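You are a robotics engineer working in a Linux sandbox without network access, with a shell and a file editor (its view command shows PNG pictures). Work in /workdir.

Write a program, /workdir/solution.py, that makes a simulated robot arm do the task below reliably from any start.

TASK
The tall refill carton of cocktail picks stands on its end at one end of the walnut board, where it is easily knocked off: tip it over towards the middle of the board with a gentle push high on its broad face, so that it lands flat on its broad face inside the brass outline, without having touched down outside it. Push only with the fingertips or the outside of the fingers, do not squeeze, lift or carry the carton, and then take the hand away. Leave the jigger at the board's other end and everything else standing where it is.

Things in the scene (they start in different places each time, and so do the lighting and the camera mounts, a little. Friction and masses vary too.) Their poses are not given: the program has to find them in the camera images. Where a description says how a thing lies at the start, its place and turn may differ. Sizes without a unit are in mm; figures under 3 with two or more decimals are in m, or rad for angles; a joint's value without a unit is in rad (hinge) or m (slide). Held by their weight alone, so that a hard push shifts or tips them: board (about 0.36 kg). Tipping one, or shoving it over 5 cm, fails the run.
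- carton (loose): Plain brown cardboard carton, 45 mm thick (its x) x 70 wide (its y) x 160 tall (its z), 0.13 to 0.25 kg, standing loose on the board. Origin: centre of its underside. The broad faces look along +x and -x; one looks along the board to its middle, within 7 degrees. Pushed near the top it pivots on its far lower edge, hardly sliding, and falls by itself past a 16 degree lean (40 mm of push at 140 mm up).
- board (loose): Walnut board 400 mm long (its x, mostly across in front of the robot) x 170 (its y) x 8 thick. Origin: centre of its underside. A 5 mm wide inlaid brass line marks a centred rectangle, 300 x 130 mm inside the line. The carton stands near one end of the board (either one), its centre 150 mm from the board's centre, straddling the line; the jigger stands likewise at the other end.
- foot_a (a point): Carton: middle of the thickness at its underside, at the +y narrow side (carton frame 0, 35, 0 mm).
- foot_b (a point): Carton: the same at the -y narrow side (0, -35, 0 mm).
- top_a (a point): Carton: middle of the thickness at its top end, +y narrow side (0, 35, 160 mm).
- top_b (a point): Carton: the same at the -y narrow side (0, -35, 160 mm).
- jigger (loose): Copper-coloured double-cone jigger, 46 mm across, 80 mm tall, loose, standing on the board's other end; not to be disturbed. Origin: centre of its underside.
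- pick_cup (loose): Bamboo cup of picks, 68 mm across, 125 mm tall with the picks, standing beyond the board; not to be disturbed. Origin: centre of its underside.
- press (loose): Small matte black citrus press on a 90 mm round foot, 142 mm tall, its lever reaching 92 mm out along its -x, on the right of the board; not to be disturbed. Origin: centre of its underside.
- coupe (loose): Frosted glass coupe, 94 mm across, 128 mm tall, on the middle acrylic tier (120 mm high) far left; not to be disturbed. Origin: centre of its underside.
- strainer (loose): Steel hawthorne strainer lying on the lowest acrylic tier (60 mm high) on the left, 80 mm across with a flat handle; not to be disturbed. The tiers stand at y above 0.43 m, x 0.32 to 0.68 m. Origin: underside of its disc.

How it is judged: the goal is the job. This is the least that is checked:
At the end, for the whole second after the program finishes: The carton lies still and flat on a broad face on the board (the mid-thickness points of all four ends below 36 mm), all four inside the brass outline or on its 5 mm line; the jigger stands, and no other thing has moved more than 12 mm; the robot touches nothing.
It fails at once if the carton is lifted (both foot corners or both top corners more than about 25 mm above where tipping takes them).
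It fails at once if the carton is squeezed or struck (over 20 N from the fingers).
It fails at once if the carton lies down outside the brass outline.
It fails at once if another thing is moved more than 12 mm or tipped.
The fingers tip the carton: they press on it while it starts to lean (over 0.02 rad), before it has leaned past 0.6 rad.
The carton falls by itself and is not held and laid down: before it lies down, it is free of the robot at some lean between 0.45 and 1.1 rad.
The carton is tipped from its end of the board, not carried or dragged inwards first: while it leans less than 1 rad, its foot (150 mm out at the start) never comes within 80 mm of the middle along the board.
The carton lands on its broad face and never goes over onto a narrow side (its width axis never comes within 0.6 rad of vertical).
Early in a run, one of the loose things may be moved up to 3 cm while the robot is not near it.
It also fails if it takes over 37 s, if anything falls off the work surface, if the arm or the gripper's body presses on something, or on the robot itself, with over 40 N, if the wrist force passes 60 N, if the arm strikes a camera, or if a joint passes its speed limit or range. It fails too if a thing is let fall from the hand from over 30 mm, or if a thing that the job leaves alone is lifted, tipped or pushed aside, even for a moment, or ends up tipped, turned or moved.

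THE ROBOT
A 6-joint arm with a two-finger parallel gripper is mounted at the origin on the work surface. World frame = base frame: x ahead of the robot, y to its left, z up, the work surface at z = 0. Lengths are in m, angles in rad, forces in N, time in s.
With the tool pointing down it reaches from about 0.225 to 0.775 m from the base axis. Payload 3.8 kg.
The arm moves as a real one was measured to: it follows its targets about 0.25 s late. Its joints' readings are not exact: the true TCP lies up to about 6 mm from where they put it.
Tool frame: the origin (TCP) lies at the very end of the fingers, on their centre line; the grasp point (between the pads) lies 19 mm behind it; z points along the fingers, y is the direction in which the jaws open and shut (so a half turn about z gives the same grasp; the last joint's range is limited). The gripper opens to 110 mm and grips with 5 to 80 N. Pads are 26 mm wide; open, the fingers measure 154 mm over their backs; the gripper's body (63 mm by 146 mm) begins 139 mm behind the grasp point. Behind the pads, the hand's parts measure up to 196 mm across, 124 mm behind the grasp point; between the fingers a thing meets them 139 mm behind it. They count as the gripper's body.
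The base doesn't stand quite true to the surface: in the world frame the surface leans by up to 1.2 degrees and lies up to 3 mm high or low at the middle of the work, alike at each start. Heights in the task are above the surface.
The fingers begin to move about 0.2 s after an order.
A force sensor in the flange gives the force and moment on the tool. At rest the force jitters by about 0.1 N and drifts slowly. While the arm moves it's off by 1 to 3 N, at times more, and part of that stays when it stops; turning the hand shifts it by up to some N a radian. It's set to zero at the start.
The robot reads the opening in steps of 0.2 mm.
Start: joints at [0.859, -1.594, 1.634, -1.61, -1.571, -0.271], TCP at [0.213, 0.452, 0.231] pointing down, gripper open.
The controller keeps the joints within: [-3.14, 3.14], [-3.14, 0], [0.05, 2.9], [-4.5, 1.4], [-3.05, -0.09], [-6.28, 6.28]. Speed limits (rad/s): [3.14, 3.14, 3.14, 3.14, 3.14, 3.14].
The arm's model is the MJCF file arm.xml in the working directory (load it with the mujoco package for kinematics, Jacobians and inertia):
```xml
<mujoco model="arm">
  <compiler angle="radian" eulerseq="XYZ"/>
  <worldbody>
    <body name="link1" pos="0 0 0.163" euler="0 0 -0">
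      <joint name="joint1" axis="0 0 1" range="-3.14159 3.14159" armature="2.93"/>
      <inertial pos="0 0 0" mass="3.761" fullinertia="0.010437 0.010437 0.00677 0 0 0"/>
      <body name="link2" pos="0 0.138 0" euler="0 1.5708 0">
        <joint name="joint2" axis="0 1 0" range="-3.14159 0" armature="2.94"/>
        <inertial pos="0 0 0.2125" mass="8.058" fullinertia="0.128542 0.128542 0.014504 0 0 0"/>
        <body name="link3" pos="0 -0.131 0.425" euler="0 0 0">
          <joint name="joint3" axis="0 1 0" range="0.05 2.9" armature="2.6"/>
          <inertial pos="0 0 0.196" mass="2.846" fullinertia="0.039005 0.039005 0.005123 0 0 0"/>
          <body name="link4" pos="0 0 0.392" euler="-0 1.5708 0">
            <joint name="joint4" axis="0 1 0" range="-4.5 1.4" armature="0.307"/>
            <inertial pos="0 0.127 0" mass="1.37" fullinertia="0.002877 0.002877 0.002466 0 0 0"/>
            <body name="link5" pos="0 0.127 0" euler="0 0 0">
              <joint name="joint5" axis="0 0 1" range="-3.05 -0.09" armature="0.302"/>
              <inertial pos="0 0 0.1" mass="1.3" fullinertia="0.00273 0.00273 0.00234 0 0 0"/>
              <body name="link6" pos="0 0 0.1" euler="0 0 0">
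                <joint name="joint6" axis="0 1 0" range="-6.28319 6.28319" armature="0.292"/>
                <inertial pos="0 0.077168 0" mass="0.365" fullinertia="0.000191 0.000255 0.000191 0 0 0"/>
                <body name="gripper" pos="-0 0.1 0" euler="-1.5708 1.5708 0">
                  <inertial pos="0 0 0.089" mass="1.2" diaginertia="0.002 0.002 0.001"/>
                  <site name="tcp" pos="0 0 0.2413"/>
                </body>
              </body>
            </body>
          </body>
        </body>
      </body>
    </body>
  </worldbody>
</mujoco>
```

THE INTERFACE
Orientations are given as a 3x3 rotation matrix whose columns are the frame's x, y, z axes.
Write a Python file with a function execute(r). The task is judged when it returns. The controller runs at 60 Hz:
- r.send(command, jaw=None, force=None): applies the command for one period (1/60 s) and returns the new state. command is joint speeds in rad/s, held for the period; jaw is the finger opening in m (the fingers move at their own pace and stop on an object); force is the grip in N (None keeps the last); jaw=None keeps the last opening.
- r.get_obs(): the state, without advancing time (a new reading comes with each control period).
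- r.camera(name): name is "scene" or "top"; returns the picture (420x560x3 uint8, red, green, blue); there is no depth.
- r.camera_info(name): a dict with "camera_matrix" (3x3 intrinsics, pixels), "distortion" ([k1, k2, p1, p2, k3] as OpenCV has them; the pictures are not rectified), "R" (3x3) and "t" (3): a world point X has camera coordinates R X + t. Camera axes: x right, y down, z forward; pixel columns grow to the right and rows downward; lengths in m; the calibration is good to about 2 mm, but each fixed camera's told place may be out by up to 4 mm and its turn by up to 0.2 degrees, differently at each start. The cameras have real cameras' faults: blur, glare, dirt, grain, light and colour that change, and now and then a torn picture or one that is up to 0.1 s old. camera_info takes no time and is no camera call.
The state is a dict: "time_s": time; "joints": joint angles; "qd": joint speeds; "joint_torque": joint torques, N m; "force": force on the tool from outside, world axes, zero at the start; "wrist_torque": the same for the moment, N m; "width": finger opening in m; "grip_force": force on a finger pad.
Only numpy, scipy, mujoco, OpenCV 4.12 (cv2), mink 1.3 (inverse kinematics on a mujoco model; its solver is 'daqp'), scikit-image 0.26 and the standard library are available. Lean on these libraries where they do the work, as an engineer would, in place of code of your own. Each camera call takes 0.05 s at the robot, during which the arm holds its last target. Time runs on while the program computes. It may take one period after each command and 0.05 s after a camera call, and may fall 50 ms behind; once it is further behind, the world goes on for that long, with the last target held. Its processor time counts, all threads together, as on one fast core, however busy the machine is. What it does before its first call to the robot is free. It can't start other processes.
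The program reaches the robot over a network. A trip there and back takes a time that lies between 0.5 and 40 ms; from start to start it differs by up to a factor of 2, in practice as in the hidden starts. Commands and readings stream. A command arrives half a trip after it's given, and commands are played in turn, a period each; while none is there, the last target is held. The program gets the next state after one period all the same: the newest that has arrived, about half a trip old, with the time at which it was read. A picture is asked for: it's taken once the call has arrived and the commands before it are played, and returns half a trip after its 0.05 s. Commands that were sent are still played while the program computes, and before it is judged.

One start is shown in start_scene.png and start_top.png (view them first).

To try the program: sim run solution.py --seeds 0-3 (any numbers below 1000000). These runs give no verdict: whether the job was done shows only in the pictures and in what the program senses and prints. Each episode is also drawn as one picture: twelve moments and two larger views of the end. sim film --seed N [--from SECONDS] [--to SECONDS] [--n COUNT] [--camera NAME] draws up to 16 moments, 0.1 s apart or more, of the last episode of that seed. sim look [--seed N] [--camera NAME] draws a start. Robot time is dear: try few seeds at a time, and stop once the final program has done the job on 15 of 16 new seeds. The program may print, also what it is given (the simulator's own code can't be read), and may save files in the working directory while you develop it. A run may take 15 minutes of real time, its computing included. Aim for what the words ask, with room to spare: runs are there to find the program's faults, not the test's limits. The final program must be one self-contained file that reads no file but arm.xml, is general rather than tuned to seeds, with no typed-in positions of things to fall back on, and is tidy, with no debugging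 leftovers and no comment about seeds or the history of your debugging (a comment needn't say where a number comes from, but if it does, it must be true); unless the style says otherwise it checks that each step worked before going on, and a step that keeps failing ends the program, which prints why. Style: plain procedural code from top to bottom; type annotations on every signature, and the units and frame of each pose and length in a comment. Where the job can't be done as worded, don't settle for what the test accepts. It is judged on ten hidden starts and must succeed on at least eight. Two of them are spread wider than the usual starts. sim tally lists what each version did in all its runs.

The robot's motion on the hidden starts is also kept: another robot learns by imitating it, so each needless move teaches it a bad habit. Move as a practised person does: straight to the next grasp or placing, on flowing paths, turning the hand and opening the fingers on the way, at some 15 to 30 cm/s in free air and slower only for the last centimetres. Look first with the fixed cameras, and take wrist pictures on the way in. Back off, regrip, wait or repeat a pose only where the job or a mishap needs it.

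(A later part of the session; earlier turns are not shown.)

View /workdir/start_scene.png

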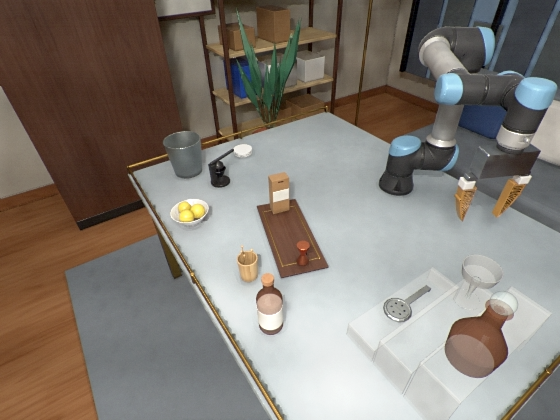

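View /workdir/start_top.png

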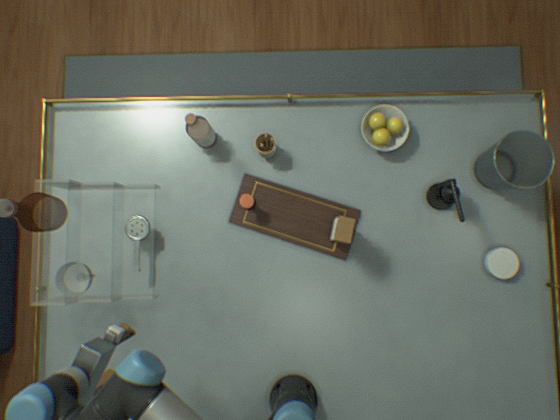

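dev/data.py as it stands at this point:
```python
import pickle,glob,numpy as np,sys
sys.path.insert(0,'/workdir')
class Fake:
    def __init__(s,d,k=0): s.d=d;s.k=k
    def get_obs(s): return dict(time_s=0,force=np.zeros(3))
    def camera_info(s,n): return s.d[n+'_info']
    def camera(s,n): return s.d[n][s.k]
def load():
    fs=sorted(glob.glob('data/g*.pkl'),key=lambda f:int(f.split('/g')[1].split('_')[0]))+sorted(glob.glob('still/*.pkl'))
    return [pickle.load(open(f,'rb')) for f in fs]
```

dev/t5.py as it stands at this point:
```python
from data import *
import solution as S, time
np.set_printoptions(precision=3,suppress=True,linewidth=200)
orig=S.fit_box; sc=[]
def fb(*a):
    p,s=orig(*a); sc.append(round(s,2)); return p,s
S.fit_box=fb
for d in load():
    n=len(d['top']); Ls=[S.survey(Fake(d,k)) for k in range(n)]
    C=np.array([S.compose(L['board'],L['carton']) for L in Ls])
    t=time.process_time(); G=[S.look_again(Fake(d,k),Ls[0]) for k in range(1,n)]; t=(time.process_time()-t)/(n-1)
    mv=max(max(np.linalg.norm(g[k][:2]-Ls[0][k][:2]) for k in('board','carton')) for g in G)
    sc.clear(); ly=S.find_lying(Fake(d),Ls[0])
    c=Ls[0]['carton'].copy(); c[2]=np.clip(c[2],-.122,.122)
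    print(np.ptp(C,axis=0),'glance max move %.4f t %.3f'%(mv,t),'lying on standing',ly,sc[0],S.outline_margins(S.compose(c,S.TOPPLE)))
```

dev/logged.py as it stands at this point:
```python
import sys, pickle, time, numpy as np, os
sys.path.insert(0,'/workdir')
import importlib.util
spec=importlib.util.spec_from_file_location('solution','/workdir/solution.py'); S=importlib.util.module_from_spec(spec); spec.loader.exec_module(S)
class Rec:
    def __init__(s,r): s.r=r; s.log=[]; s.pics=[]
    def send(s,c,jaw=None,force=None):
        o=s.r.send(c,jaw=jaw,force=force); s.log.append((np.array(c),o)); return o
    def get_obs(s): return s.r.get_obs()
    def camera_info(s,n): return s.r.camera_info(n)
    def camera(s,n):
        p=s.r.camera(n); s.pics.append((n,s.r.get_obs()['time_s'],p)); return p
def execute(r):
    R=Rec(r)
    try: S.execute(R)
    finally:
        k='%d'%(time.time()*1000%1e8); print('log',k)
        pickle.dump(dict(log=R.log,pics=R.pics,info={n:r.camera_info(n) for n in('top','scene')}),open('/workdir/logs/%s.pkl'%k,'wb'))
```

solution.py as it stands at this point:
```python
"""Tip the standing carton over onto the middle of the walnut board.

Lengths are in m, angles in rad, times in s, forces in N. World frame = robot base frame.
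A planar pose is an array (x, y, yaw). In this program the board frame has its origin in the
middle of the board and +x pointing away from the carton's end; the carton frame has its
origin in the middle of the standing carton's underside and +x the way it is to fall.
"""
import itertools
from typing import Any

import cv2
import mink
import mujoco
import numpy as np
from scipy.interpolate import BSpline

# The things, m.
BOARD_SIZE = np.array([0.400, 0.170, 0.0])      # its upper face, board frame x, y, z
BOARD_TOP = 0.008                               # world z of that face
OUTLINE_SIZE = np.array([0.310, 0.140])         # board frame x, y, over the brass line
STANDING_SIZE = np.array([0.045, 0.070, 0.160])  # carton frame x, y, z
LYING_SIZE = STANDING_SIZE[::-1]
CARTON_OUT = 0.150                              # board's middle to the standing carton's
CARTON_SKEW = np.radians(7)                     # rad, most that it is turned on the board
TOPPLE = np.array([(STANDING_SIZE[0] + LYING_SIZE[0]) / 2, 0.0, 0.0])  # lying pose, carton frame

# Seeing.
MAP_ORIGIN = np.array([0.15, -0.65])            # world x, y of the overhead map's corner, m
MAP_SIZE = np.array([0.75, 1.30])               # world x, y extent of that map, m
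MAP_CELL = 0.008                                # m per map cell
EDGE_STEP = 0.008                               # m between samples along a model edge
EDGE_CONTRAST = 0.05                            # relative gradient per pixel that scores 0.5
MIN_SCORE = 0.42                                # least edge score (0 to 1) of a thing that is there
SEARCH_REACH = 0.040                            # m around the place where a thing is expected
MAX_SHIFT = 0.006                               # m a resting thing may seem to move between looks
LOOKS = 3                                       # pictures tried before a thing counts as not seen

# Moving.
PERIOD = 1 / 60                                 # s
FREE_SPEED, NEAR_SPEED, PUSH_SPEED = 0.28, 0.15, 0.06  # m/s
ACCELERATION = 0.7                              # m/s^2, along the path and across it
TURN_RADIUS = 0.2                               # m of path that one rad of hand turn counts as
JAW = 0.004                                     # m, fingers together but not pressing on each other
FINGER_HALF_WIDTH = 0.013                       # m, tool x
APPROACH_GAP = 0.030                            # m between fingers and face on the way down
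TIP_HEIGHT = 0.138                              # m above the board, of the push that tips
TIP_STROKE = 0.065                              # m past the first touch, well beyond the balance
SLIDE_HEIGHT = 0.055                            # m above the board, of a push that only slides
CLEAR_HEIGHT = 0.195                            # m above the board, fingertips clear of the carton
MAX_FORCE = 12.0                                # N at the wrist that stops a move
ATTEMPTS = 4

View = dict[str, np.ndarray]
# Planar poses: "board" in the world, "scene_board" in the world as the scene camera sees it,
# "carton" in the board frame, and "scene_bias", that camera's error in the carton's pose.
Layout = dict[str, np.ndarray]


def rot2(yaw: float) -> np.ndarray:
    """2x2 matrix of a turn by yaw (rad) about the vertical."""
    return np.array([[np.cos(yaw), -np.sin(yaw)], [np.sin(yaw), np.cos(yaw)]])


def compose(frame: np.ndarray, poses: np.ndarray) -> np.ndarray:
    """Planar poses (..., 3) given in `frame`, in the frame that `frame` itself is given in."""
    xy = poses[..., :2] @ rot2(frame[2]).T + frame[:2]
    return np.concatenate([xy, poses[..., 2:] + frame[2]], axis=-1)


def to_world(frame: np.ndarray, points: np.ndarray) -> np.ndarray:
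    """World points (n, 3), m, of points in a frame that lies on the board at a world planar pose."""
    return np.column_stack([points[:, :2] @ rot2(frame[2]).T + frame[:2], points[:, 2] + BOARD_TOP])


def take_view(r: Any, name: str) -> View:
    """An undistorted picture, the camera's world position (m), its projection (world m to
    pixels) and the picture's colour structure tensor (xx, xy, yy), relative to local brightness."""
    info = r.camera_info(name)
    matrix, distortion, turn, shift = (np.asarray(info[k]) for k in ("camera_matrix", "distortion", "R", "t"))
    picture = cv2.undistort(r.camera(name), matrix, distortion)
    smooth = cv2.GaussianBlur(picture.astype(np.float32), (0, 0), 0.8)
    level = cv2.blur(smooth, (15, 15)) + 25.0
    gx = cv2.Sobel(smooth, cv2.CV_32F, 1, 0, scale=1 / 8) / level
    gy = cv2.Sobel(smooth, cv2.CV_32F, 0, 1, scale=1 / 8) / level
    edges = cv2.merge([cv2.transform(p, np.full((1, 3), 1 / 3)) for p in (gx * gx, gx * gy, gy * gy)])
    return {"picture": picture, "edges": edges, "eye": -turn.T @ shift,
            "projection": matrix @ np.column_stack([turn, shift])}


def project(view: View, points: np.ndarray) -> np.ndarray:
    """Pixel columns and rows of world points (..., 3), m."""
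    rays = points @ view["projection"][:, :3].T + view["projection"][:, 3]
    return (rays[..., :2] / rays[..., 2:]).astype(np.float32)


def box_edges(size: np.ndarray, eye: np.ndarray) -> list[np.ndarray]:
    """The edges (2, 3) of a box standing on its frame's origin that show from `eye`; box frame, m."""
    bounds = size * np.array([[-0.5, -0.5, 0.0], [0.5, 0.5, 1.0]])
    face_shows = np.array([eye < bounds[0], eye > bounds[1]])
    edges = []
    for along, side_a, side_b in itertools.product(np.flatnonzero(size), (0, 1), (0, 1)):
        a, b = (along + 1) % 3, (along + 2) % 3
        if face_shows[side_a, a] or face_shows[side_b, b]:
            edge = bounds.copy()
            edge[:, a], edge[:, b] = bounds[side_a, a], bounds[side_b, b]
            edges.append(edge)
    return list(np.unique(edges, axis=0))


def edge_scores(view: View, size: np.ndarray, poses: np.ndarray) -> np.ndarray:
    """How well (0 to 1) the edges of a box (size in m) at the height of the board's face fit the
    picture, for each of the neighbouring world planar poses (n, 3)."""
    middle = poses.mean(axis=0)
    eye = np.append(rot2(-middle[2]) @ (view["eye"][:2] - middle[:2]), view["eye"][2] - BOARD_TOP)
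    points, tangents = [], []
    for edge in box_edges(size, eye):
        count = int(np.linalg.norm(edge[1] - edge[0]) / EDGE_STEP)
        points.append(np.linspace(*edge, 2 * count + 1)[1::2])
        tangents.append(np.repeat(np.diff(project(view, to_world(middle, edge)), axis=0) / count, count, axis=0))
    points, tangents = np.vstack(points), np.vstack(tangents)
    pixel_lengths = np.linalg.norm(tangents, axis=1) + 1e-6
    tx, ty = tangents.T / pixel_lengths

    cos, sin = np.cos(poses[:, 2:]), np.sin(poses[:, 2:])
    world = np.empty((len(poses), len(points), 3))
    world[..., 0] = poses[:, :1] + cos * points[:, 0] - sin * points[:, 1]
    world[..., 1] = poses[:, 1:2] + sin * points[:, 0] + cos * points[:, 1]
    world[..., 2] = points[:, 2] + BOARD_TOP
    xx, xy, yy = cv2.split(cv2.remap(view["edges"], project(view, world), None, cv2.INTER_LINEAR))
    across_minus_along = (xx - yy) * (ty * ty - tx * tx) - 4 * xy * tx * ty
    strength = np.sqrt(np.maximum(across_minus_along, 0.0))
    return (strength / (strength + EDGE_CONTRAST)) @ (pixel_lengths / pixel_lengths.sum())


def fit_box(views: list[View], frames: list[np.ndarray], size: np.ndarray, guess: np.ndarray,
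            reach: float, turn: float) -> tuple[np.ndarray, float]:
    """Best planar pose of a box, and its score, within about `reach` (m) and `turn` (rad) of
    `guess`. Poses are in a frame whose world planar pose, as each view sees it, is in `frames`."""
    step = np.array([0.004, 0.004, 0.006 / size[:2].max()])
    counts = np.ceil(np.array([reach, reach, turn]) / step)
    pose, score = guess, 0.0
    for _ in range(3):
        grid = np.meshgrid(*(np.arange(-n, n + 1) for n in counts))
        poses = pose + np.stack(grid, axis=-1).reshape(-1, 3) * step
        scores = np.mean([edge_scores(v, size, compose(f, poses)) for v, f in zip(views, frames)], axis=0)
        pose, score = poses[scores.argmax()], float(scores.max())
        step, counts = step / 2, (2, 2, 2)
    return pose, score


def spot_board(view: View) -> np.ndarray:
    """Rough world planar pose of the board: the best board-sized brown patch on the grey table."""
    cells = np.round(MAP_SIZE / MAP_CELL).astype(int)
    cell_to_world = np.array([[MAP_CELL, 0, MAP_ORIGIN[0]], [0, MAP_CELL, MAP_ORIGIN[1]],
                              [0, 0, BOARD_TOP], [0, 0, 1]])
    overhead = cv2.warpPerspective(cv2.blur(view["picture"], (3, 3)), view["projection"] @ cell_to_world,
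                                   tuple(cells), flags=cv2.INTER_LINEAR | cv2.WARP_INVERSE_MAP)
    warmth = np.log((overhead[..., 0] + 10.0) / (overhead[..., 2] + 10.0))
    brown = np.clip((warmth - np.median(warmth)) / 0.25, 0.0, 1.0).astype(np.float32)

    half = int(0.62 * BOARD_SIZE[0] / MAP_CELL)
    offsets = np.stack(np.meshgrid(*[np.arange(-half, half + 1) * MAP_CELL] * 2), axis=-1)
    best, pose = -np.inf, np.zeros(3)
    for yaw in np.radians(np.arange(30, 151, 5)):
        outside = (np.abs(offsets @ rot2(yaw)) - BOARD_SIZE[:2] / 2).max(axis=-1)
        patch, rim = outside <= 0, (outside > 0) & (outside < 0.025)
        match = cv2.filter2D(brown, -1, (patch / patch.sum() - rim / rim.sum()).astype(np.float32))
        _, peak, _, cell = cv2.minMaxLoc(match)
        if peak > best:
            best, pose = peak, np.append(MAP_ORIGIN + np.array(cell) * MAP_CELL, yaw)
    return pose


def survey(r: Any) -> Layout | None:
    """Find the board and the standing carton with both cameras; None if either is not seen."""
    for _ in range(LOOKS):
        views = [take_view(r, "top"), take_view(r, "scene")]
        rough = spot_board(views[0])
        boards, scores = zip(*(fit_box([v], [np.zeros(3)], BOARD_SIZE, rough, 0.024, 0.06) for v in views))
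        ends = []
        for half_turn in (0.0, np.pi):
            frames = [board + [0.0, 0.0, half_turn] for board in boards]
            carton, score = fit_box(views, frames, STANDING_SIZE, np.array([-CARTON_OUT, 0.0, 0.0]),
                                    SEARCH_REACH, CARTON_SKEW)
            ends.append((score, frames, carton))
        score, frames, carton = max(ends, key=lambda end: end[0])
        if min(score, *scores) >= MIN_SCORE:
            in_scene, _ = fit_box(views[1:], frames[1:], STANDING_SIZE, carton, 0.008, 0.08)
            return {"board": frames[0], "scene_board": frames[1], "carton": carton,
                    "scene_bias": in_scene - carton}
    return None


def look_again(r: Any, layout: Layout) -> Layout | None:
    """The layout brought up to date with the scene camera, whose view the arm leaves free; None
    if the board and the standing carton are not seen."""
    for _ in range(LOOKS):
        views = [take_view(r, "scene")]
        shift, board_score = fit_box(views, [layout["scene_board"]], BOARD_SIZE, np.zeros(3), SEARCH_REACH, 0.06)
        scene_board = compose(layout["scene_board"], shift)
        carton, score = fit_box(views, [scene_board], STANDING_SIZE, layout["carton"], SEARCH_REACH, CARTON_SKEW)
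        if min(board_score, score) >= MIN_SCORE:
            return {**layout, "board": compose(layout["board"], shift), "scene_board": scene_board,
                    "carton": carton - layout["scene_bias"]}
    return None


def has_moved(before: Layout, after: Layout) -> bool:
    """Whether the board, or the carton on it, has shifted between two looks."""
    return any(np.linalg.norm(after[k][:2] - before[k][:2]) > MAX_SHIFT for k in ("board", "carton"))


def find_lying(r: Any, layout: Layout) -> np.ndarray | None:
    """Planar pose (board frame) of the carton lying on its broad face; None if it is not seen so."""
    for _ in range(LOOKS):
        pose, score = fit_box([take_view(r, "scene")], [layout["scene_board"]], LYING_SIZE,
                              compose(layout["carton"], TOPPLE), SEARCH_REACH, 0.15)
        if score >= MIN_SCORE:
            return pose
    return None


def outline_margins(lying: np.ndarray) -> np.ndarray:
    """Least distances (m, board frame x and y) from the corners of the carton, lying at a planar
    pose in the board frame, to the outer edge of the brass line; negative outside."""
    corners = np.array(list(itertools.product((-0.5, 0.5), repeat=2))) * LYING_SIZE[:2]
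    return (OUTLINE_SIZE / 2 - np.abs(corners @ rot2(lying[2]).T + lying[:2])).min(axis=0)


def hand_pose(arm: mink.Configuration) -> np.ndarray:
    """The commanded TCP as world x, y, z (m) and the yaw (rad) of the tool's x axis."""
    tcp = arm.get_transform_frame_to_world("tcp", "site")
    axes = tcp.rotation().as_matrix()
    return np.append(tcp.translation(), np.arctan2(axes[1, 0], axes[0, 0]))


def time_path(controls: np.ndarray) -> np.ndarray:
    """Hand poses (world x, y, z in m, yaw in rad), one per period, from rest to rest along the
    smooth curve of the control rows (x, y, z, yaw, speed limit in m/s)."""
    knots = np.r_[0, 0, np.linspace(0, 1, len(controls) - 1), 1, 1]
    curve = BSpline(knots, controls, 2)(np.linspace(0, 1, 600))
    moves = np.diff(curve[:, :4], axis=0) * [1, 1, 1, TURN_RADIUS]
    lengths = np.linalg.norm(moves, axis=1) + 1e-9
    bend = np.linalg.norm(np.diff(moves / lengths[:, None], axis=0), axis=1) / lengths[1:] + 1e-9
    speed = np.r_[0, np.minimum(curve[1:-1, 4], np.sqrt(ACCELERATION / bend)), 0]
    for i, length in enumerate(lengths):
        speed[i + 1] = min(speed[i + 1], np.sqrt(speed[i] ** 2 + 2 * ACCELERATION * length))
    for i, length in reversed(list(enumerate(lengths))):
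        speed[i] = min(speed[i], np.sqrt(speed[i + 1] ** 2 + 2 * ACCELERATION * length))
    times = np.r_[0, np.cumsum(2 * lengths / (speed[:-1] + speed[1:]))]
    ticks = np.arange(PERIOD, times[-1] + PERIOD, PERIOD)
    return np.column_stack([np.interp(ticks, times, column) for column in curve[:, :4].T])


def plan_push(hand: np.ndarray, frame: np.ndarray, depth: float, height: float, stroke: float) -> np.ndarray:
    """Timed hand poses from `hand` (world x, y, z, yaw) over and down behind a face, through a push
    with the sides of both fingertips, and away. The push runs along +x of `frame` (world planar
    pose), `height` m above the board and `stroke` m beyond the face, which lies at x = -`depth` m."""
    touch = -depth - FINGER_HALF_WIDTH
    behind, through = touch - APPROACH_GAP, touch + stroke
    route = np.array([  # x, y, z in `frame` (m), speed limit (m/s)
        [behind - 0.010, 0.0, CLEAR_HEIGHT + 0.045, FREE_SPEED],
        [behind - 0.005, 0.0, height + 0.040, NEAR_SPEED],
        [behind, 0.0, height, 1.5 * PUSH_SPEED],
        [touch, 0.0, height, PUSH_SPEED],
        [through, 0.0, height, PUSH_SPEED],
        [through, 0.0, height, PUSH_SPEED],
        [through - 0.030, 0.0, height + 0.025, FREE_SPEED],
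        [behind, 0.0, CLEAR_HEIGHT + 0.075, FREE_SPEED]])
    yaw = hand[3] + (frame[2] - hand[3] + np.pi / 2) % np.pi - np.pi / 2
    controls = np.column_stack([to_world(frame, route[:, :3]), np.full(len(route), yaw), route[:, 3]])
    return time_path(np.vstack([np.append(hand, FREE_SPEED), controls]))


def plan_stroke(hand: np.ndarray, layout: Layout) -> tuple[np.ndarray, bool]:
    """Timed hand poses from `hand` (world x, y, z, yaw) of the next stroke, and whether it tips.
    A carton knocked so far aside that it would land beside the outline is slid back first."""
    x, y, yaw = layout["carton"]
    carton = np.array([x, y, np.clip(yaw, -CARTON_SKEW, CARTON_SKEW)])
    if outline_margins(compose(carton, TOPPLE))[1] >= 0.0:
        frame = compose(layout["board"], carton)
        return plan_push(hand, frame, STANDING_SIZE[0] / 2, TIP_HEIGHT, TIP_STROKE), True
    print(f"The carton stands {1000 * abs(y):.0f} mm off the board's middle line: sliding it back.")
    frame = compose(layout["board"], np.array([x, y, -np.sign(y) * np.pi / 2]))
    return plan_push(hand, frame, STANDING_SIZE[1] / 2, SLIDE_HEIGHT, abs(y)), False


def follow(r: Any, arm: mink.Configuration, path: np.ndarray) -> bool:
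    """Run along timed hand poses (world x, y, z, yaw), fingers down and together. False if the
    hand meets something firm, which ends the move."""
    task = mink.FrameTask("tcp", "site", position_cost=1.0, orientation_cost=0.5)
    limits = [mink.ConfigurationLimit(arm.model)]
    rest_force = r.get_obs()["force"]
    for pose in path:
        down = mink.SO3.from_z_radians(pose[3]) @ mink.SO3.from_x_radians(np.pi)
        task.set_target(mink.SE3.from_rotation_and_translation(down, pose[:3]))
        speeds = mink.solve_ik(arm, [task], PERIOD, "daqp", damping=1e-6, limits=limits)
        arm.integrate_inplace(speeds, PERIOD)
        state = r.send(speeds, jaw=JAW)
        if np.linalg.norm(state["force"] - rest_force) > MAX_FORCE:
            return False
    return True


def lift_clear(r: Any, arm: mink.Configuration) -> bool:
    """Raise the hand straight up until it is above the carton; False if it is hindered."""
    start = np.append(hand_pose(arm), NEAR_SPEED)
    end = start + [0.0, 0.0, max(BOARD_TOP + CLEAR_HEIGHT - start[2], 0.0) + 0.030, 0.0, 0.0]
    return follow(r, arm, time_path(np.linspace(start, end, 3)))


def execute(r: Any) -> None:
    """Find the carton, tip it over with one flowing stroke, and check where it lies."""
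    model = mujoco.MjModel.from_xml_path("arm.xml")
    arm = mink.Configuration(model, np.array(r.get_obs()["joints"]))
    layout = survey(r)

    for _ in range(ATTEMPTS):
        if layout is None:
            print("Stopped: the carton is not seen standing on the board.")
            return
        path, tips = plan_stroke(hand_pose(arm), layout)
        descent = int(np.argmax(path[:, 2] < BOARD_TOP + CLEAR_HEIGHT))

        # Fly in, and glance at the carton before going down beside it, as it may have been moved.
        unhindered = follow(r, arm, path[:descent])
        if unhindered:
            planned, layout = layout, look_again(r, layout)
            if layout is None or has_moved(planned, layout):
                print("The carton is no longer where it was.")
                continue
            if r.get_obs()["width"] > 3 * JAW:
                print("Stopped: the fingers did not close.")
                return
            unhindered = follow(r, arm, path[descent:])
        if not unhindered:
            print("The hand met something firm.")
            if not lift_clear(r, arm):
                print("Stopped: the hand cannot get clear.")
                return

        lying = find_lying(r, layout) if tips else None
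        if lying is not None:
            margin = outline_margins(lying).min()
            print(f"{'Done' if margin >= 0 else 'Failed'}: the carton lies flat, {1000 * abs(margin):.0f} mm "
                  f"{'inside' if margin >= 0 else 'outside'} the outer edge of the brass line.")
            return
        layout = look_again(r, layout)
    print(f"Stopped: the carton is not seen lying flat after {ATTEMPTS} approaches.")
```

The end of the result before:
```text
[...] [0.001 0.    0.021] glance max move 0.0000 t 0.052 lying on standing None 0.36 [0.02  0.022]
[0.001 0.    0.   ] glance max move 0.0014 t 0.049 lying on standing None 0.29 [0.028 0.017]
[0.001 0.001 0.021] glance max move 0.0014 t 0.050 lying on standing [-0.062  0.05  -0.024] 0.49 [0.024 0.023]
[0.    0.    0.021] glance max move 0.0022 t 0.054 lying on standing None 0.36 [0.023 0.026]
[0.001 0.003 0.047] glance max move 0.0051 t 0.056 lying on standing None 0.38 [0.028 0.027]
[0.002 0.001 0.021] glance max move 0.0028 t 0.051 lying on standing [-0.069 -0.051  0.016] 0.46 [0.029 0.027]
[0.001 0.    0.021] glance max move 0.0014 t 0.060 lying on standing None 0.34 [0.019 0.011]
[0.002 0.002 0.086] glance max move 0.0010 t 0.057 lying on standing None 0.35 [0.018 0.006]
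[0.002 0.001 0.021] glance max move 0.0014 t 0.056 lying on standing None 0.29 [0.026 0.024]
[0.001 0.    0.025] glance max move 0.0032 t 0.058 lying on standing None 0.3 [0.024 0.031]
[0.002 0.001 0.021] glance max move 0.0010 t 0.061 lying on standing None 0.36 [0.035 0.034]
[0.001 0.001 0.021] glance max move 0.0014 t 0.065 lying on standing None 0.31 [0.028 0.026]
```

```bash
cd /workdir; python - <<'E'
s=open('solution.py').read()
s=s.replace('''EDGE_STEP = 0.008                               # m between samples along a model edge
''','''EDGE_SAMPLES = 20                               # samples along the longest edge of a box
''').replace('count = int(np.linalg.norm(edge[1] - edge[0]) / EDGE_STEP)','count = round(EDGE_SAMPLES * np.linalg.norm(edge[1] - edge[0]) / size.max())')
s=s.replace('MAX_SHIFT = 0.006','MAX_SHIFT = 0.008')
s=s.replace('''    """Planar pose (board frame) of the carton lying on its broad face; None if it is not seen so."""
    for _ in range(LOOKS):
        pose, score = fit_box([take_view(r, "scene")], [layout["scene_board"]], LYING_SIZE,
                              compose(layout["carton"], TOPPLE), SEARCH_REACH, 0.15)
        if score >= MIN_SCORE:
            return pose
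''','''    """Planar pose (board frame) of the carton lying on its broad face; None if it is not seen so.
    It takes both cameras: from one alone, a standing carton can look much like a lying one."""
    frames = [layout["board"], layout["scene_board"]]
    for _ in range(LOOKS):
        views = [take_view(r, "top"), take_view(r, "scene")]
        pose, score = fit_box(views, frames, LYING_SIZE, compose(layout["carton"], TOPPLE), 0.024, 0.12)
        _, standing_score = fit_box(views, frames, STANDING_SIZE, layout["carton"], 0.008, 0.08)
        if score >= max(MIN_SCORE, standing_score):
            return pose
''')
s=s.replace('''        [behind, 0.0, CLEAR_HEIGHT + 0.075, FREE_SPEED]])
''','''        [behind, 0.0, CLEAR_HEIGHT + 0.030, FREE_SPEED]])
''').replace('''    return time_path(np.vstack([np.append(hand, FREE_SPEED), controls]))
''','''    away = controls[-1] + np.append(WITHDRAWAL, [0.0, 0.0])
    return time_path(np.vstack([np.append(hand, FREE_SPEED), controls, away]))
''').replace('''MAX_FORCE =''','''WITHDRAWAL = np.array([-0.12, 0.0, 0.02])       # world, m: takes the arm out of the top camera's way
MAX_FORCE =''')
open('solution.py','w').write(s)
E
cat > dev/t6.py <<'E'
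from data import *
import solution as S, mink, mujoco
np.set_printoptions(precision=3,suppress=True,linewidth=200)
class F(Fake):
    def send(s,c,jaw=None): s.c.append(c); return s.get_obs()
m=mujoco.MjModel.from_xml_path('arm.xml')
for d in load():
    r=F(d); r.c=[]; L=S.survey(r)
    arm=mink.Configuration(m,np.array([0.858696, -1.594296,  1.6338  , -1.610304, -1.5708  , -0.271308]))
    p,_=S.plan_stroke(S.hand_pose(arm),L); S.follow(r,arm,p[:-12]); D=arm.data
    J=[D.xpos[i] for i in range(2,8)]+[D.site_xpos[0]]
    B=np.vstack([np.linspace(a,b,12) for a,b in zip(J,J[1:])]); rad=np.r_[[.06]*36,[.055]*24,np.linspace(.07,.02,12)]
    P=S.to_world(S.compose(L['board'],S.compose(L['carton'],S.TOPPLE)),np.array([[x,y,.045] for x in np.linspace(-.08,.08,9) for y in(-.035,.035)]))
    occ=[]
    for n in('top','scene'):
        e=S.take_view(r,n)['eye']; u=(P-e)/np.linalg.norm(P-e,axis=1)[:,None]
        occ.append((np.linalg.norm(np.cross((B-e)[None],u[:,None]),axis=2)<rad).any(1).mean())
    print(p[-1],'%.1f s'%(len(p)/60),np.array(occ),np.abs(r.c).max().round(2))
E
python dev/t6.py; OMP_NUM_THREADS=1 python dev/t5.py
```

```text
[ 0.481  0.269  0.253 -1.989] 5.3 s [0. 0.] 0.8
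[ 0.379  0.315  0.253 -1.122] 5.0 s [0. 0.] 1.16
[ 0.581  0.149  0.253 -2.003] 5.9 s [0.389 0.   ] 0.8
[ 0.466 -0.21   0.253 -1.886] 6.6 s [0. 0.] 0.75
[ 0.399  0.151  0.253 -1.563] 5.3 s [0. 0.] 0.88
[ 0.518  0.204  0.253 -2.057] 5.6 s [0.278 0.   ] 0.8
[ 0.39  -0.338  0.253 -1.745] 6.9 s [0. 0.] 0.89
[ 0.374 -0.122  0.253 -1.356] 6.2 s [0. 0.] 0.99
[ 0.455  0.396  0.253 -1.753] 5.1 s [0. 0.] 0.83
[ 0.542 -0.238  0.253 -1.221] 6.9 s [0. 0.] 0.92
[ 0.452  0.092  0.253 -1.822] 5.6 s [0. 0.] 0.71
[ 0.305 -0.259  0.253 -2.078] 6.5 s [0. 0.] 0.87
[ 0.386 -0.313  0.253 -1.215] 6.9 s [0. 0.] 1.05
[ 0.406 -0.158  0.253 -1.977] 6.3 s [0. 0.] 0.74
[ 0.495  0.399  0.253 -1.948] 5.3 s [0.056 0.   ] 0.98
[ 0.37   0.316  0.253 -1.91 ] 4.9 s [0. 0.] 0.76
[ 0.404  0.258  0.253 -1.622] 5.1 s [0. 0.] 0.84
[ 0.379 -0.358  0.253 -1.667] 7.0 s [0. 0.] 0.93
[ 0.353 -0.134  0.253 -1.946] 6.1 s [0. 0.] 0.79
[ 0.31   0.007  0.253 -1.966] 5.6 s [0. 0.] 0.76
[0.    0.001 0.021] glance max move 0.0020 t 0.035 lying on standing None 0.37 [0.026 0.028]
[0.    0.    0.021] glance max move 0.0014 t 0.038 lying on standing None 0.32 [0.026 0.019]
[0.001 0.001 0.064] glance max move 0.0000 t 0.037 lying on standing None 0.46 [0.026 0.02 ]
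[0.001 0.001 0.064] glance max move 0.0022 t 0.035 lying on standing None 0.29 [0.021 0.012]
[0.    0.001 0.021] glance max move 0.0054 t 0.037 lying on standing None 0.4 [0.021 0.028]
[0.001 0.    0.043] glance max move 0.0010 t 0.030 lying on standing None 0.41 [0.02  0.014]
[0.001 0.002 0.064] glance max move 0.0010 t 0.035 lying on standing None 0.27 [0.033 0.027]
[0. 0. 0.] glance max move 0.0000 t 0.037 lying on standing None 0.26 [0.033 0.027]
[0.    0.001 0.021] glance max move 0.0000 t 0.037 lying on standing None 0.26 [0.022 0.025]
[0.002 0.001 0.043] glance max move 0.0010 t 0.036 lying on standing None 0.28 [0.028 0.014]
[0. 0. 0.] glance max move 0.0010 t 0.035 lying on standing None 0.37 [0.024 0.029]
[0. 0. 0.] glance max move 0.0000 t 0.039 lying on standing None 0.22 [0.024 0.026]
[0.001 0.002 0.025] glance max move 0.0050 t 0.036 lying on standing None 0.32 [0.029 0.031]
[0.001 0.001 0.039] glance max move 0.0010 t 0.048 lying on standing None 0.23 [0.031 0.033]
[0.001 0.    0.025] glance max move 0.0014 t 0.048 lying on standing None 0.32 [0.019 0.015]
[0.002 0.001 0.043] glance max move 0.0000 t 0.046 lying on standing None 0.32 [0.019 0.006]
[0.    0.001 0.043] glance max move 0.0020 t 0.039 lying on standing None 0.27 [0.026 0.024]
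[0.    0.001 0.043] glance max move 0.0022 t 0.037 lying on standing None 0.27 [0.024 0.031]
[0. 0. 0.] glance max move 0.0020 t 0.037 lying on standing None 0.31 [0.035 0.034]
[0.001 0.001 0.021] glance max move 0.0014 t 0.035 lying on standing None 0.28 [0.027 0.03 ]
```

```bash
cd /workdir; python - <<'E'
s=open('solution.py').read()
s=s.replace('''def plan_push(hand: np.ndarray, frame: np.ndarray, depth: float, height: float, stroke: float) -> np.ndarray:
    """Timed hand poses from `hand` (world x, y, z, yaw) over and down behind a face, through a push
    with the sides of both fingertips, and away. The push runs along +x of `frame` (world planar
    pose), `height` m above the board and `stroke` m beyond the face, which lies at x = -`depth` m."""
''','''def push_controls(hand: np.ndarray, frame: np.ndarray, depth: float, height: float, stroke: float) -> np.ndarray:
    """Control rows from `hand` (world x, y, z, yaw) over and down behind a face, through a push with
    the sides of both fingertips, and back up. The push runs along +x of `frame` (world planar
    pose), `height` m above the board and `stroke` m beyond the face, which lies at x = -`depth` m."""
''').replace('''    away = controls[-1] + np.append(WITHDRAWAL, [0.0, 0.0])
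    return time_path(np.vstack([np.append(hand, FREE_SPEED), controls, away]))
''','''    return np.vstack([np.append(hand, FREE_SPEED), controls])
''').replace('''        return plan_push(hand, frame, STANDING_SIZE[0] / 2, TIP_HEIGHT, TIP_STROKE), True
''','''        controls = push_controls(hand, frame, STANDING_SIZE[0] / 2, TIP_HEIGHT, TIP_STROKE)
        away = controls[-1] + np.append(WITHDRAWAL, [0.0, 0.0])
        return time_path(np.vstack([controls, away])), True
''').replace('return plan_push(hand, frame, STANDING_SIZE[1] / 2, SLIDE_HEIGHT, abs(y)), False','return time_path(push_controls(hand, frame, STANDING_SIZE[1] / 2, SLIDE_HEIGHT, abs(y))), False')
open('solution.py','w').write(s)
s=open('dev/logged.py').read()
s=s.replace('def execute(r):','''np.set_printoptions(precision=3,suppress=True,linewidth=200)
def spy(name):
    f=getattr(S,name)
    def g(*a):
        o=f(*a); print(name,'%.2f'%a[0].get_obs()['time_s'],(o['board'],o['carton']) if isinstance(o,dict) else o,sc[-3:]); sc.clear(); return o
    setattr(S,name,g)
sc=[]; orig=S.fit_box
def fb(*a):
    p,s=orig(*a); sc.append(round(s,2)); return p,s
S.fit_box=fb
for n in ('survey','look_again','find_lying'): spy(n)
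def execute(r):''')
open('dev/logged.py','w').write(s)
E
sim run dev/logged.py --seeds 20-23
cat > dev/ends.py <<'E'
import pickle,cv2,numpy as np,sys
T=[]
for f in sys.argv[1:]:
    P=pickle.load(open(f'logs/{f}.pkl','rb'))['pics']
    tops=[p for n,t,p in P if n=='top']; sc=[p for n,t,p in P if n=='scene']
    T.append(np.hstack([cv2.resize(p[...,::-1],None,fx=2,fy=2,interpolation=cv2.INTER_CUBIC) for p in (tops[-1][135:315,160:410],sc[-1][150:330,200:400])]))
if len(T)%2: T.append(T[0]*0)
cv2.imwrite('pics/z.png',np.vstack([np.hstack(T[i:i+2]) for i in range(0,len(T),2)]))
E
python dev/ends.py $(ls -t logs | head -4 | sed 's/.pkl//')
```

View /workdir/pics/z.png

```text
seed 20: ran (8.07 s, 0.11 s of it while the program computed)
  peaks (forces smoothed over 0.04 s; joint_speed as a share of its limit): {'wrist_N': 1.17, 'joint_speed': 0.31}
  printed:
    survey 0.28 (array([0.468, 0.087, 1.593]), array([-0.15 , -0.005,  0.129])) [0.62, 0.3, 0.6]
    look_again 3.30 (array([0.468, 0.087, 1.593]), array([-0.15 , -0.006,  0.107])) [0.77, 0.61]
    find_lying 6.75 [-0.047  0.009  0.107] [0.69, 0.32]
    Done: the carton lies flat, 18 mm inside the outer edge of the brass line.
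    log 13578721
seed 21: ran (7.83 s, 0.15 s of it while the program computed)
  peaks (forces smoothed over 0.04 s; joint_speed as a share of its limit): {'wrist_N': 1.04, 'joint_speed': 0.24}
  printed:
    survey 0.24 (array([0.544, 0.09 , 1.199]), array([-0.148,  0.007, -0.129])) [0.6, 0.28, 0.53]
    look_again 3.12 (array([0.544, 0.089, 1.199]), array([-0.148,  0.008, -0.15 ])) [0.66, 0.53]
    find_lying 6.53 [-0.043 -0.002 -0.094] [0.67, 0.27]
    Done: the carton lies flat, 25 mm inside the outer edge of the brass line.
    log 13579277
seed 22: ran (8.36 s, 0.1 s of it while the program computed)
  peaks (forces smoothed over 0.04 s; joint_speed as a share of its limit): {'wrist_N': 1.17, 'joint_speed': 0.3}
  printed:
    survey 0.27 (array([0.501, 0.016, 1.708]), array([-0.149,  0.007,  0.064])) [0.54, 0.25, 0.61]
    look_again 3.59 (array([0.501, 0.017, 1.704]), array([-0.15 ,  0.005,  0.107])) [0.75, 0.59]
    find_lying 7.04 [-0.046  0.016  0.079] [0.61, 0.31]
    Done: the carton lies flat, 13 mm inside the outer edge of the brass line.
    log 13578654
seed 23: ran (7.62 s, 0.12 s of it while the program computed)
  peaks (forces smoothed over 0.04 s; joint_speed as a share of its limit): {'wrist_N': 1.2, 'joint_speed': 0.2}
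  printed:
    survey 0.25 (array([ 0.62 , -0.032,  4.363]), array([-0.154, -0.002, -0.107])) [0.26, 0.63, 0.7]
    look_again 2.89 (array([ 0.622, -0.03 ,  4.378]), array([-0.149, -0.003, -0.064])) [0.68, 0.63]
    find_lying 6.31 [-0.043 -0.009 -0.074] [0.69, 0.41]
    Done: the carton lies flat, 21 mm inside the outer edge of the brass line.
    log 13578644
seed 20 drawn, picture: /workdir/pics/film_26_20.png
seed 21 drawn, picture: /workdir/pics/film_26_21.png
seed 22 drawn, picture: /workdir/pics/film_26_22.png
seed 23 drawn, picture: /workdir/pics/film_26_23.png
4 run
```

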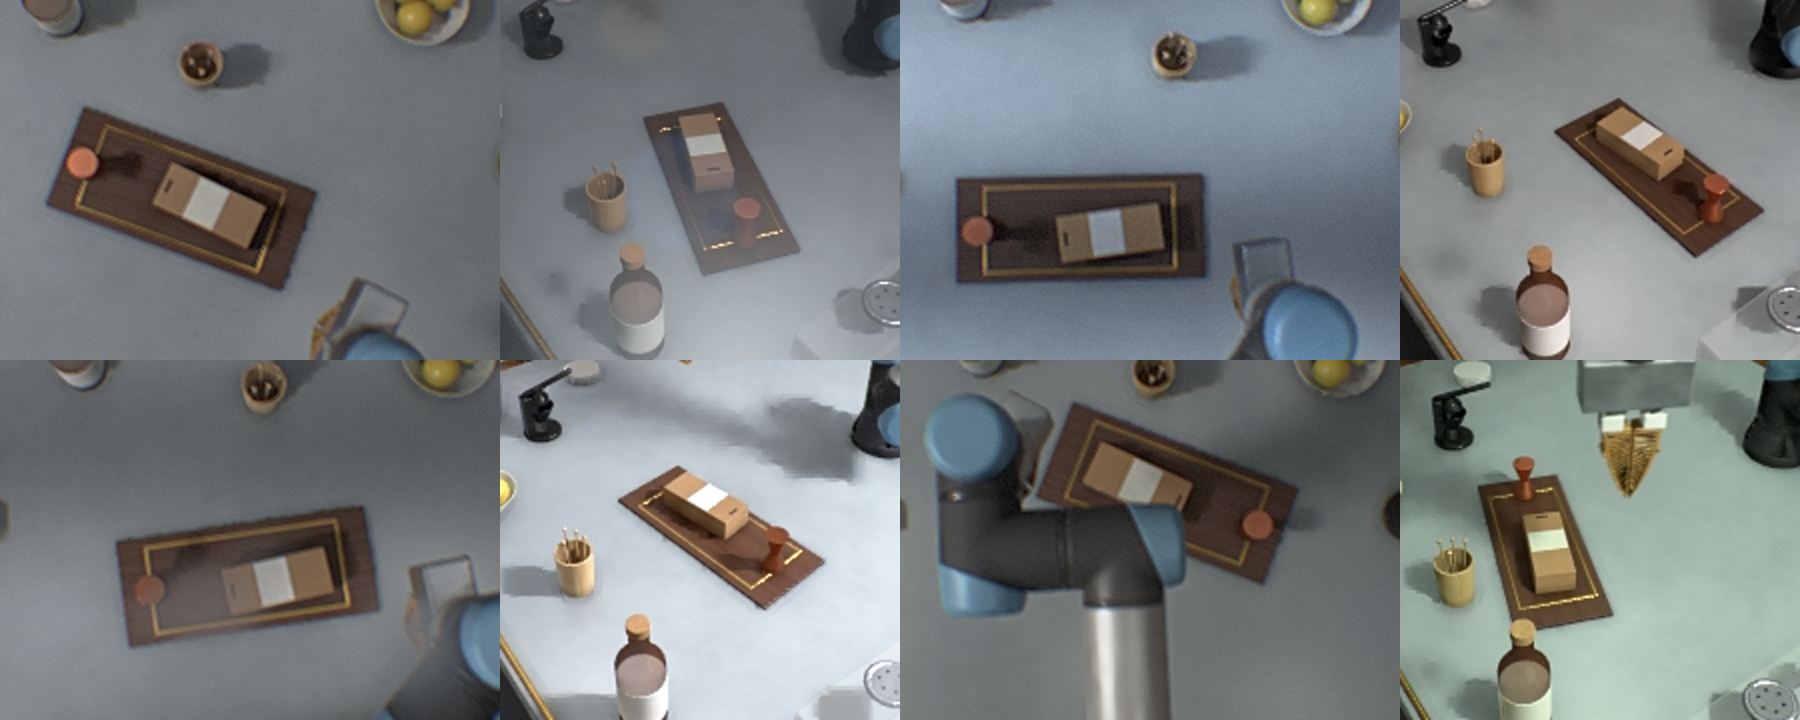

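```bash
cd /workdir; python - <<'E'
s=open('solution.py').read()
s=s.replace('''EDGE_SAMPLES = 20                               # samples along the longest edge of a box''','''EDGE_SAMPLES = 16                               # samples along each edge of a box''')
a=s.index('    points, tangents = [], []'); b=s.index('    pixel_lengths =')
s=s[:a]+'''    edges = box_edges(size, eye)
    points = np.vstack([np.linspace(*edge, 2 * EDGE_SAMPLES + 1)[1::2] for edge in edges])
    spans = np.vstack([np.diff(project(view, to_world(middle, edge)), axis=0) for edge in edges])
    tangents = np.repeat(spans, EDGE_SAMPLES, axis=0)
'''+s[b:]
s=s.replace('eye: np.ndarray) -> list[np.ndarray]:','eye: np.ndarray) -> np.ndarray:').replace('The edges (2, 3) of','The edges (n, 2, 3) of').replace('list(np.unique(edges, axis=0))','np.unique(edges, axis=0)')
open('solution.py','w').write(s)
base=open('dev/logged.py').read()
open('dev/shoved.py','w').write(base.replace('    try: S.execute(R)','''    import mink,mujoco
    arm=mink.Configuration(mujoco.MjModel.from_xml_path('arm.xml'),r.get_obs()['joints']); h=S.hand_pose(arm)
    L=S.survey(R); x,y,yaw=L['carton']; sg=np.sign(y+.18*yaw)
    c=S.push_controls(h,S.compose(L['board'],np.array([x,y,yaw+sg*np.pi/2])),.035,.055,.028)
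    S.follow(R,arm,S.time_path(np.vstack([c,np.append(h,.28)])))
    for _ in range(50): r.send(np.zeros(6))
    S.survey(R); S.survey=lambda r:L
    try: S.execute(R)'''))
open('dev/short.py','w').write(base.replace('    try: S.execute(R)','''    S.TIP_STROKE=.030; f=S.find_lying
    def g(*a):
        S.TIP_STROKE=.065; return f(*a)
    S.find_lying=g
    try: S.execute(R)'''))
E
OMP_NUM_THREADS=1 python dev/t5.py; sim run dev/shoved.py --seeds 21-23; sim run dev/short.py --seeds 23; python dev/ends.py $(ls -t logs | head -4 | sed 's/.pkl//')
```

View /workdir/pics/z.png

```text
[0.001 0.    0.039] glance max move 0.0028 t 0.053 lying on standing None 0.34 [0.026 0.029]
[0.    0.    0.021] glance max move 0.0014 t 0.050 lying on standing None 0.32 [0.027 0.028]
[0.    0.    0.018] glance max move 0.0010 t 0.044 lying on standing None 0.46 [0.024 0.017]
[0.001 0.001 0.   ] glance max move 0.0036 t 0.045 lying on standing None 0.28 [0.021 0.013]
[0. 0. 0.] glance max move 0.0014 t 0.042 lying on standing None 0.41 [0.019 0.024]
[0.    0.    0.004] glance max move 0.0010 t 0.048 lying on standing None 0.41 [0.02  0.014]
[0.001 0.    0.068] glance max move 0.0020 t 0.047 lying on standing None 0.29 [0.031 0.023]
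[0.001 0.001 0.021] glance max move 0.0022 t 0.042 lying on standing None 0.28 [0.032 0.026]
[0.002 0.001 0.021] glance max move 0.0022 t 0.046 lying on standing None 0.32 [0.022 0.023]
[0.001 0.001 0.018] glance max move 0.0000 t 0.041 lying on standing None 0.3 [0.026 0.018]
[0.    0.001 0.021] glance max move 0.0010 t 0.052 lying on standing None 0.38 [0.023 0.027]
[0.001 0.    0.   ] glance max move 0.0000 t 0.045 lying on standing None 0.22 [0.023 0.023]
[0.001 0.001 0.047] glance max move 0.0028 t 0.047 lying on standing None 0.3 [0.03  0.031]
[0. 0. 0.] glance max move 0.0000 t 0.045 lying on standing None 0.23 [0.028 0.031]
[0.001 0.    0.029] glance max move 0.0000 t 0.048 lying on standing None 0.32 [0.02  0.011]
[0.002 0.003 0.025] glance max move 0.0022 t 0.052 lying on standing None 0.32 [0.018 0.005]
[0.001 0.001 0.047] glance max move 0.0014 t 0.048 lying on standing None 0.24 [0.028 0.02 ]
[0.001 0.001 0.021] glance max move 0.0022 t 0.045 lying on standing None 0.27 [0.024 0.031]
[0.001 0.001 0.025] glance max move 0.0022 t 0.044 lying on standing None 0.31 [0.034 0.033]
[0.001 0.    0.021] glance max move 0.0014 t 0.045 lying on standing None 0.28 [0.028 0.03 ]
seed 21: ran (17.08 s, 0.34 s of it while the program computed)
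  peaks (forces smoothed over 0.04 s; joint_speed as a share of its limit): {'wrist_N': 1.2, 'joint_speed': 0.43}
  printed:
    survey 0.24 (array([0.544, 0.09 , 1.199]), array([-0.148,  0.008, -0.129])) [0.59, 0.28, 0.53]
    survey 8.68 (array([0.547, 0.088, 1.233]), array([-0.15 , -0.004, -0.171])) [0.6, 0.26, 0.52]
    look_again 11.51 (array([0.547, 0.087, 1.229]), array([-0.148, -0.006, -0.129])) [0.66, 0.53]
    The carton is no longer where it was.
    look_again 12.30 (array([0.547, 0.087, 1.229]), array([-0.149, -0.005, -0.107])) [0.66, 0.53]
    find_lying 15.71 [-0.047 -0.021 -0.163] [0.68, 0.27]
    Done: the carton lies flat, 1 mm inside the outer edge of the brass line.
    log 13639734
seed 22: ran (24.1 s, 0.26 s of it while the program computed)
  peaks (forces smoothed over 0.04 s; joint_speed as a share of its limit): {'wrist_N': 1.17, 'joint_speed': 0.41}
  printed:
    survey 0.27 (array([0.5  , 0.016, 1.708]), array([-0.149,  0.007,  0.086])) [0.55, 0.26, 0.61]
    survey 9.61 (array([0.5  , 0.016, 1.708]), array([-0.152,  0.032,  0.043])) [0.54, 0.26, 0.61]
    look_again 12.94 (array([0.499, 0.016, 1.704]), array([-0.15 ,  0.028,  0.129])) [0.74, 0.57]
    The carton is no longer where it was.
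    The carton stands 28 mm off the board's middle line: sliding it back.
    look_again 14.39 (array([0.499, 0.016, 1.704]), array([-0.15 ,  0.026,  0.214])) [0.74, 0.58]
    look_again 17.48 (array([0.499, 0.016, 1.708]), array([-0.152,  0.005,  0.043])) [0.76, 0.6]
    look_again 19.27 (array([0.499, 0.016, 1.708]), array([-0.153,  0.005,  0.043])) [0.76, 0.59]
    find_lying 22.73 [-0.05   0.007 -0.013] [0.63, 0.27]
    Done: the carton lies flat, 25 mm inside the outer edge of the brass line.
    log 13644017
seed 23: ran (17.85 s, 0.29 s of it while the program computed)
  peaks (forces smoothed over 0.04 s; joint_speed as a share of its limit): {'wrist_N': 1.34, 'joint_speed': 0.19}
  printed:
    survey 0.25 (array([ 0.62 , -0.031,  4.36 ]), array([-0.152, -0.001, -0.086])) [0.26, 0.63, 0.7]
    survey 9.69 (array([ 0.613, -0.027,  4.432]), array([-0.154, -0.008, -0.15 ])) [0.26, 0.62, 0.68]
    look_again 12.33 (array([ 0.612, -0.028,  4.431]), array([-0.156, -0.009, -0.171])) [0.63, 0.6]
    The carton is no longer where it was.
    look_again 13.07 (array([ 0.614, -0.029,  4.438]), array([-0.155, -0.008, -0.129])) [0.65, 0.64]
    find_lying 16.49 [-0.049 -0.025 -0.147] [0.71, 0.4]
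    Failed: the carton lies flat, 2 mm outside the outer edge of the brass line.
    log 13640228
seed 21 drawn, picture: /workdir/pics/film_29_21.png
seed 22 drawn, picture: /workdir/pics/film_29_22.png
seed 23 drawn, picture: /workdir/pics/film_29_23.png
3 run
seed 23: ran (11.84 s, 0.17 s of it while the program computed)
  peaks (forces smoothed over 0.04 s; joint_speed as a share of its limit): {'wrist_N': 1.19, 'joint_speed': 0.23}
  printed:
    survey 0.25 (array([ 0.62 , -0.031,  4.36 ]), array([-0.152, -0.001, -0.086])) [0.26, 0.63, 0.7]
    look_again 2.94 (array([ 0.624, -0.031,  4.375]), array([-0.152, -0.003, -0.15 ])) [0.69, 0.61]
    find_lying 6.05 None [0.65, 0.41, 0.65]
    look_again 6.12 (array([ 0.62 , -0.031,  4.36 ]), array([-0.152,  0.   , -0.064])) [0.75, 0.7]
    look_again 7.12 (array([ 0.621, -0.029,  4.356]), array([-0.15 , -0.001, -0.064])) [0.66, 0.63]
    find_lying 10.53 [-0.043 -0.008 -0.055] [0.68, 0.41]
    Done: the carton lies flat, 23 mm inside the outer edge of the brass line.
    log 13656267
seed 23 drawn, picture: /workdir/pics/film_30_23.png
1 run
```

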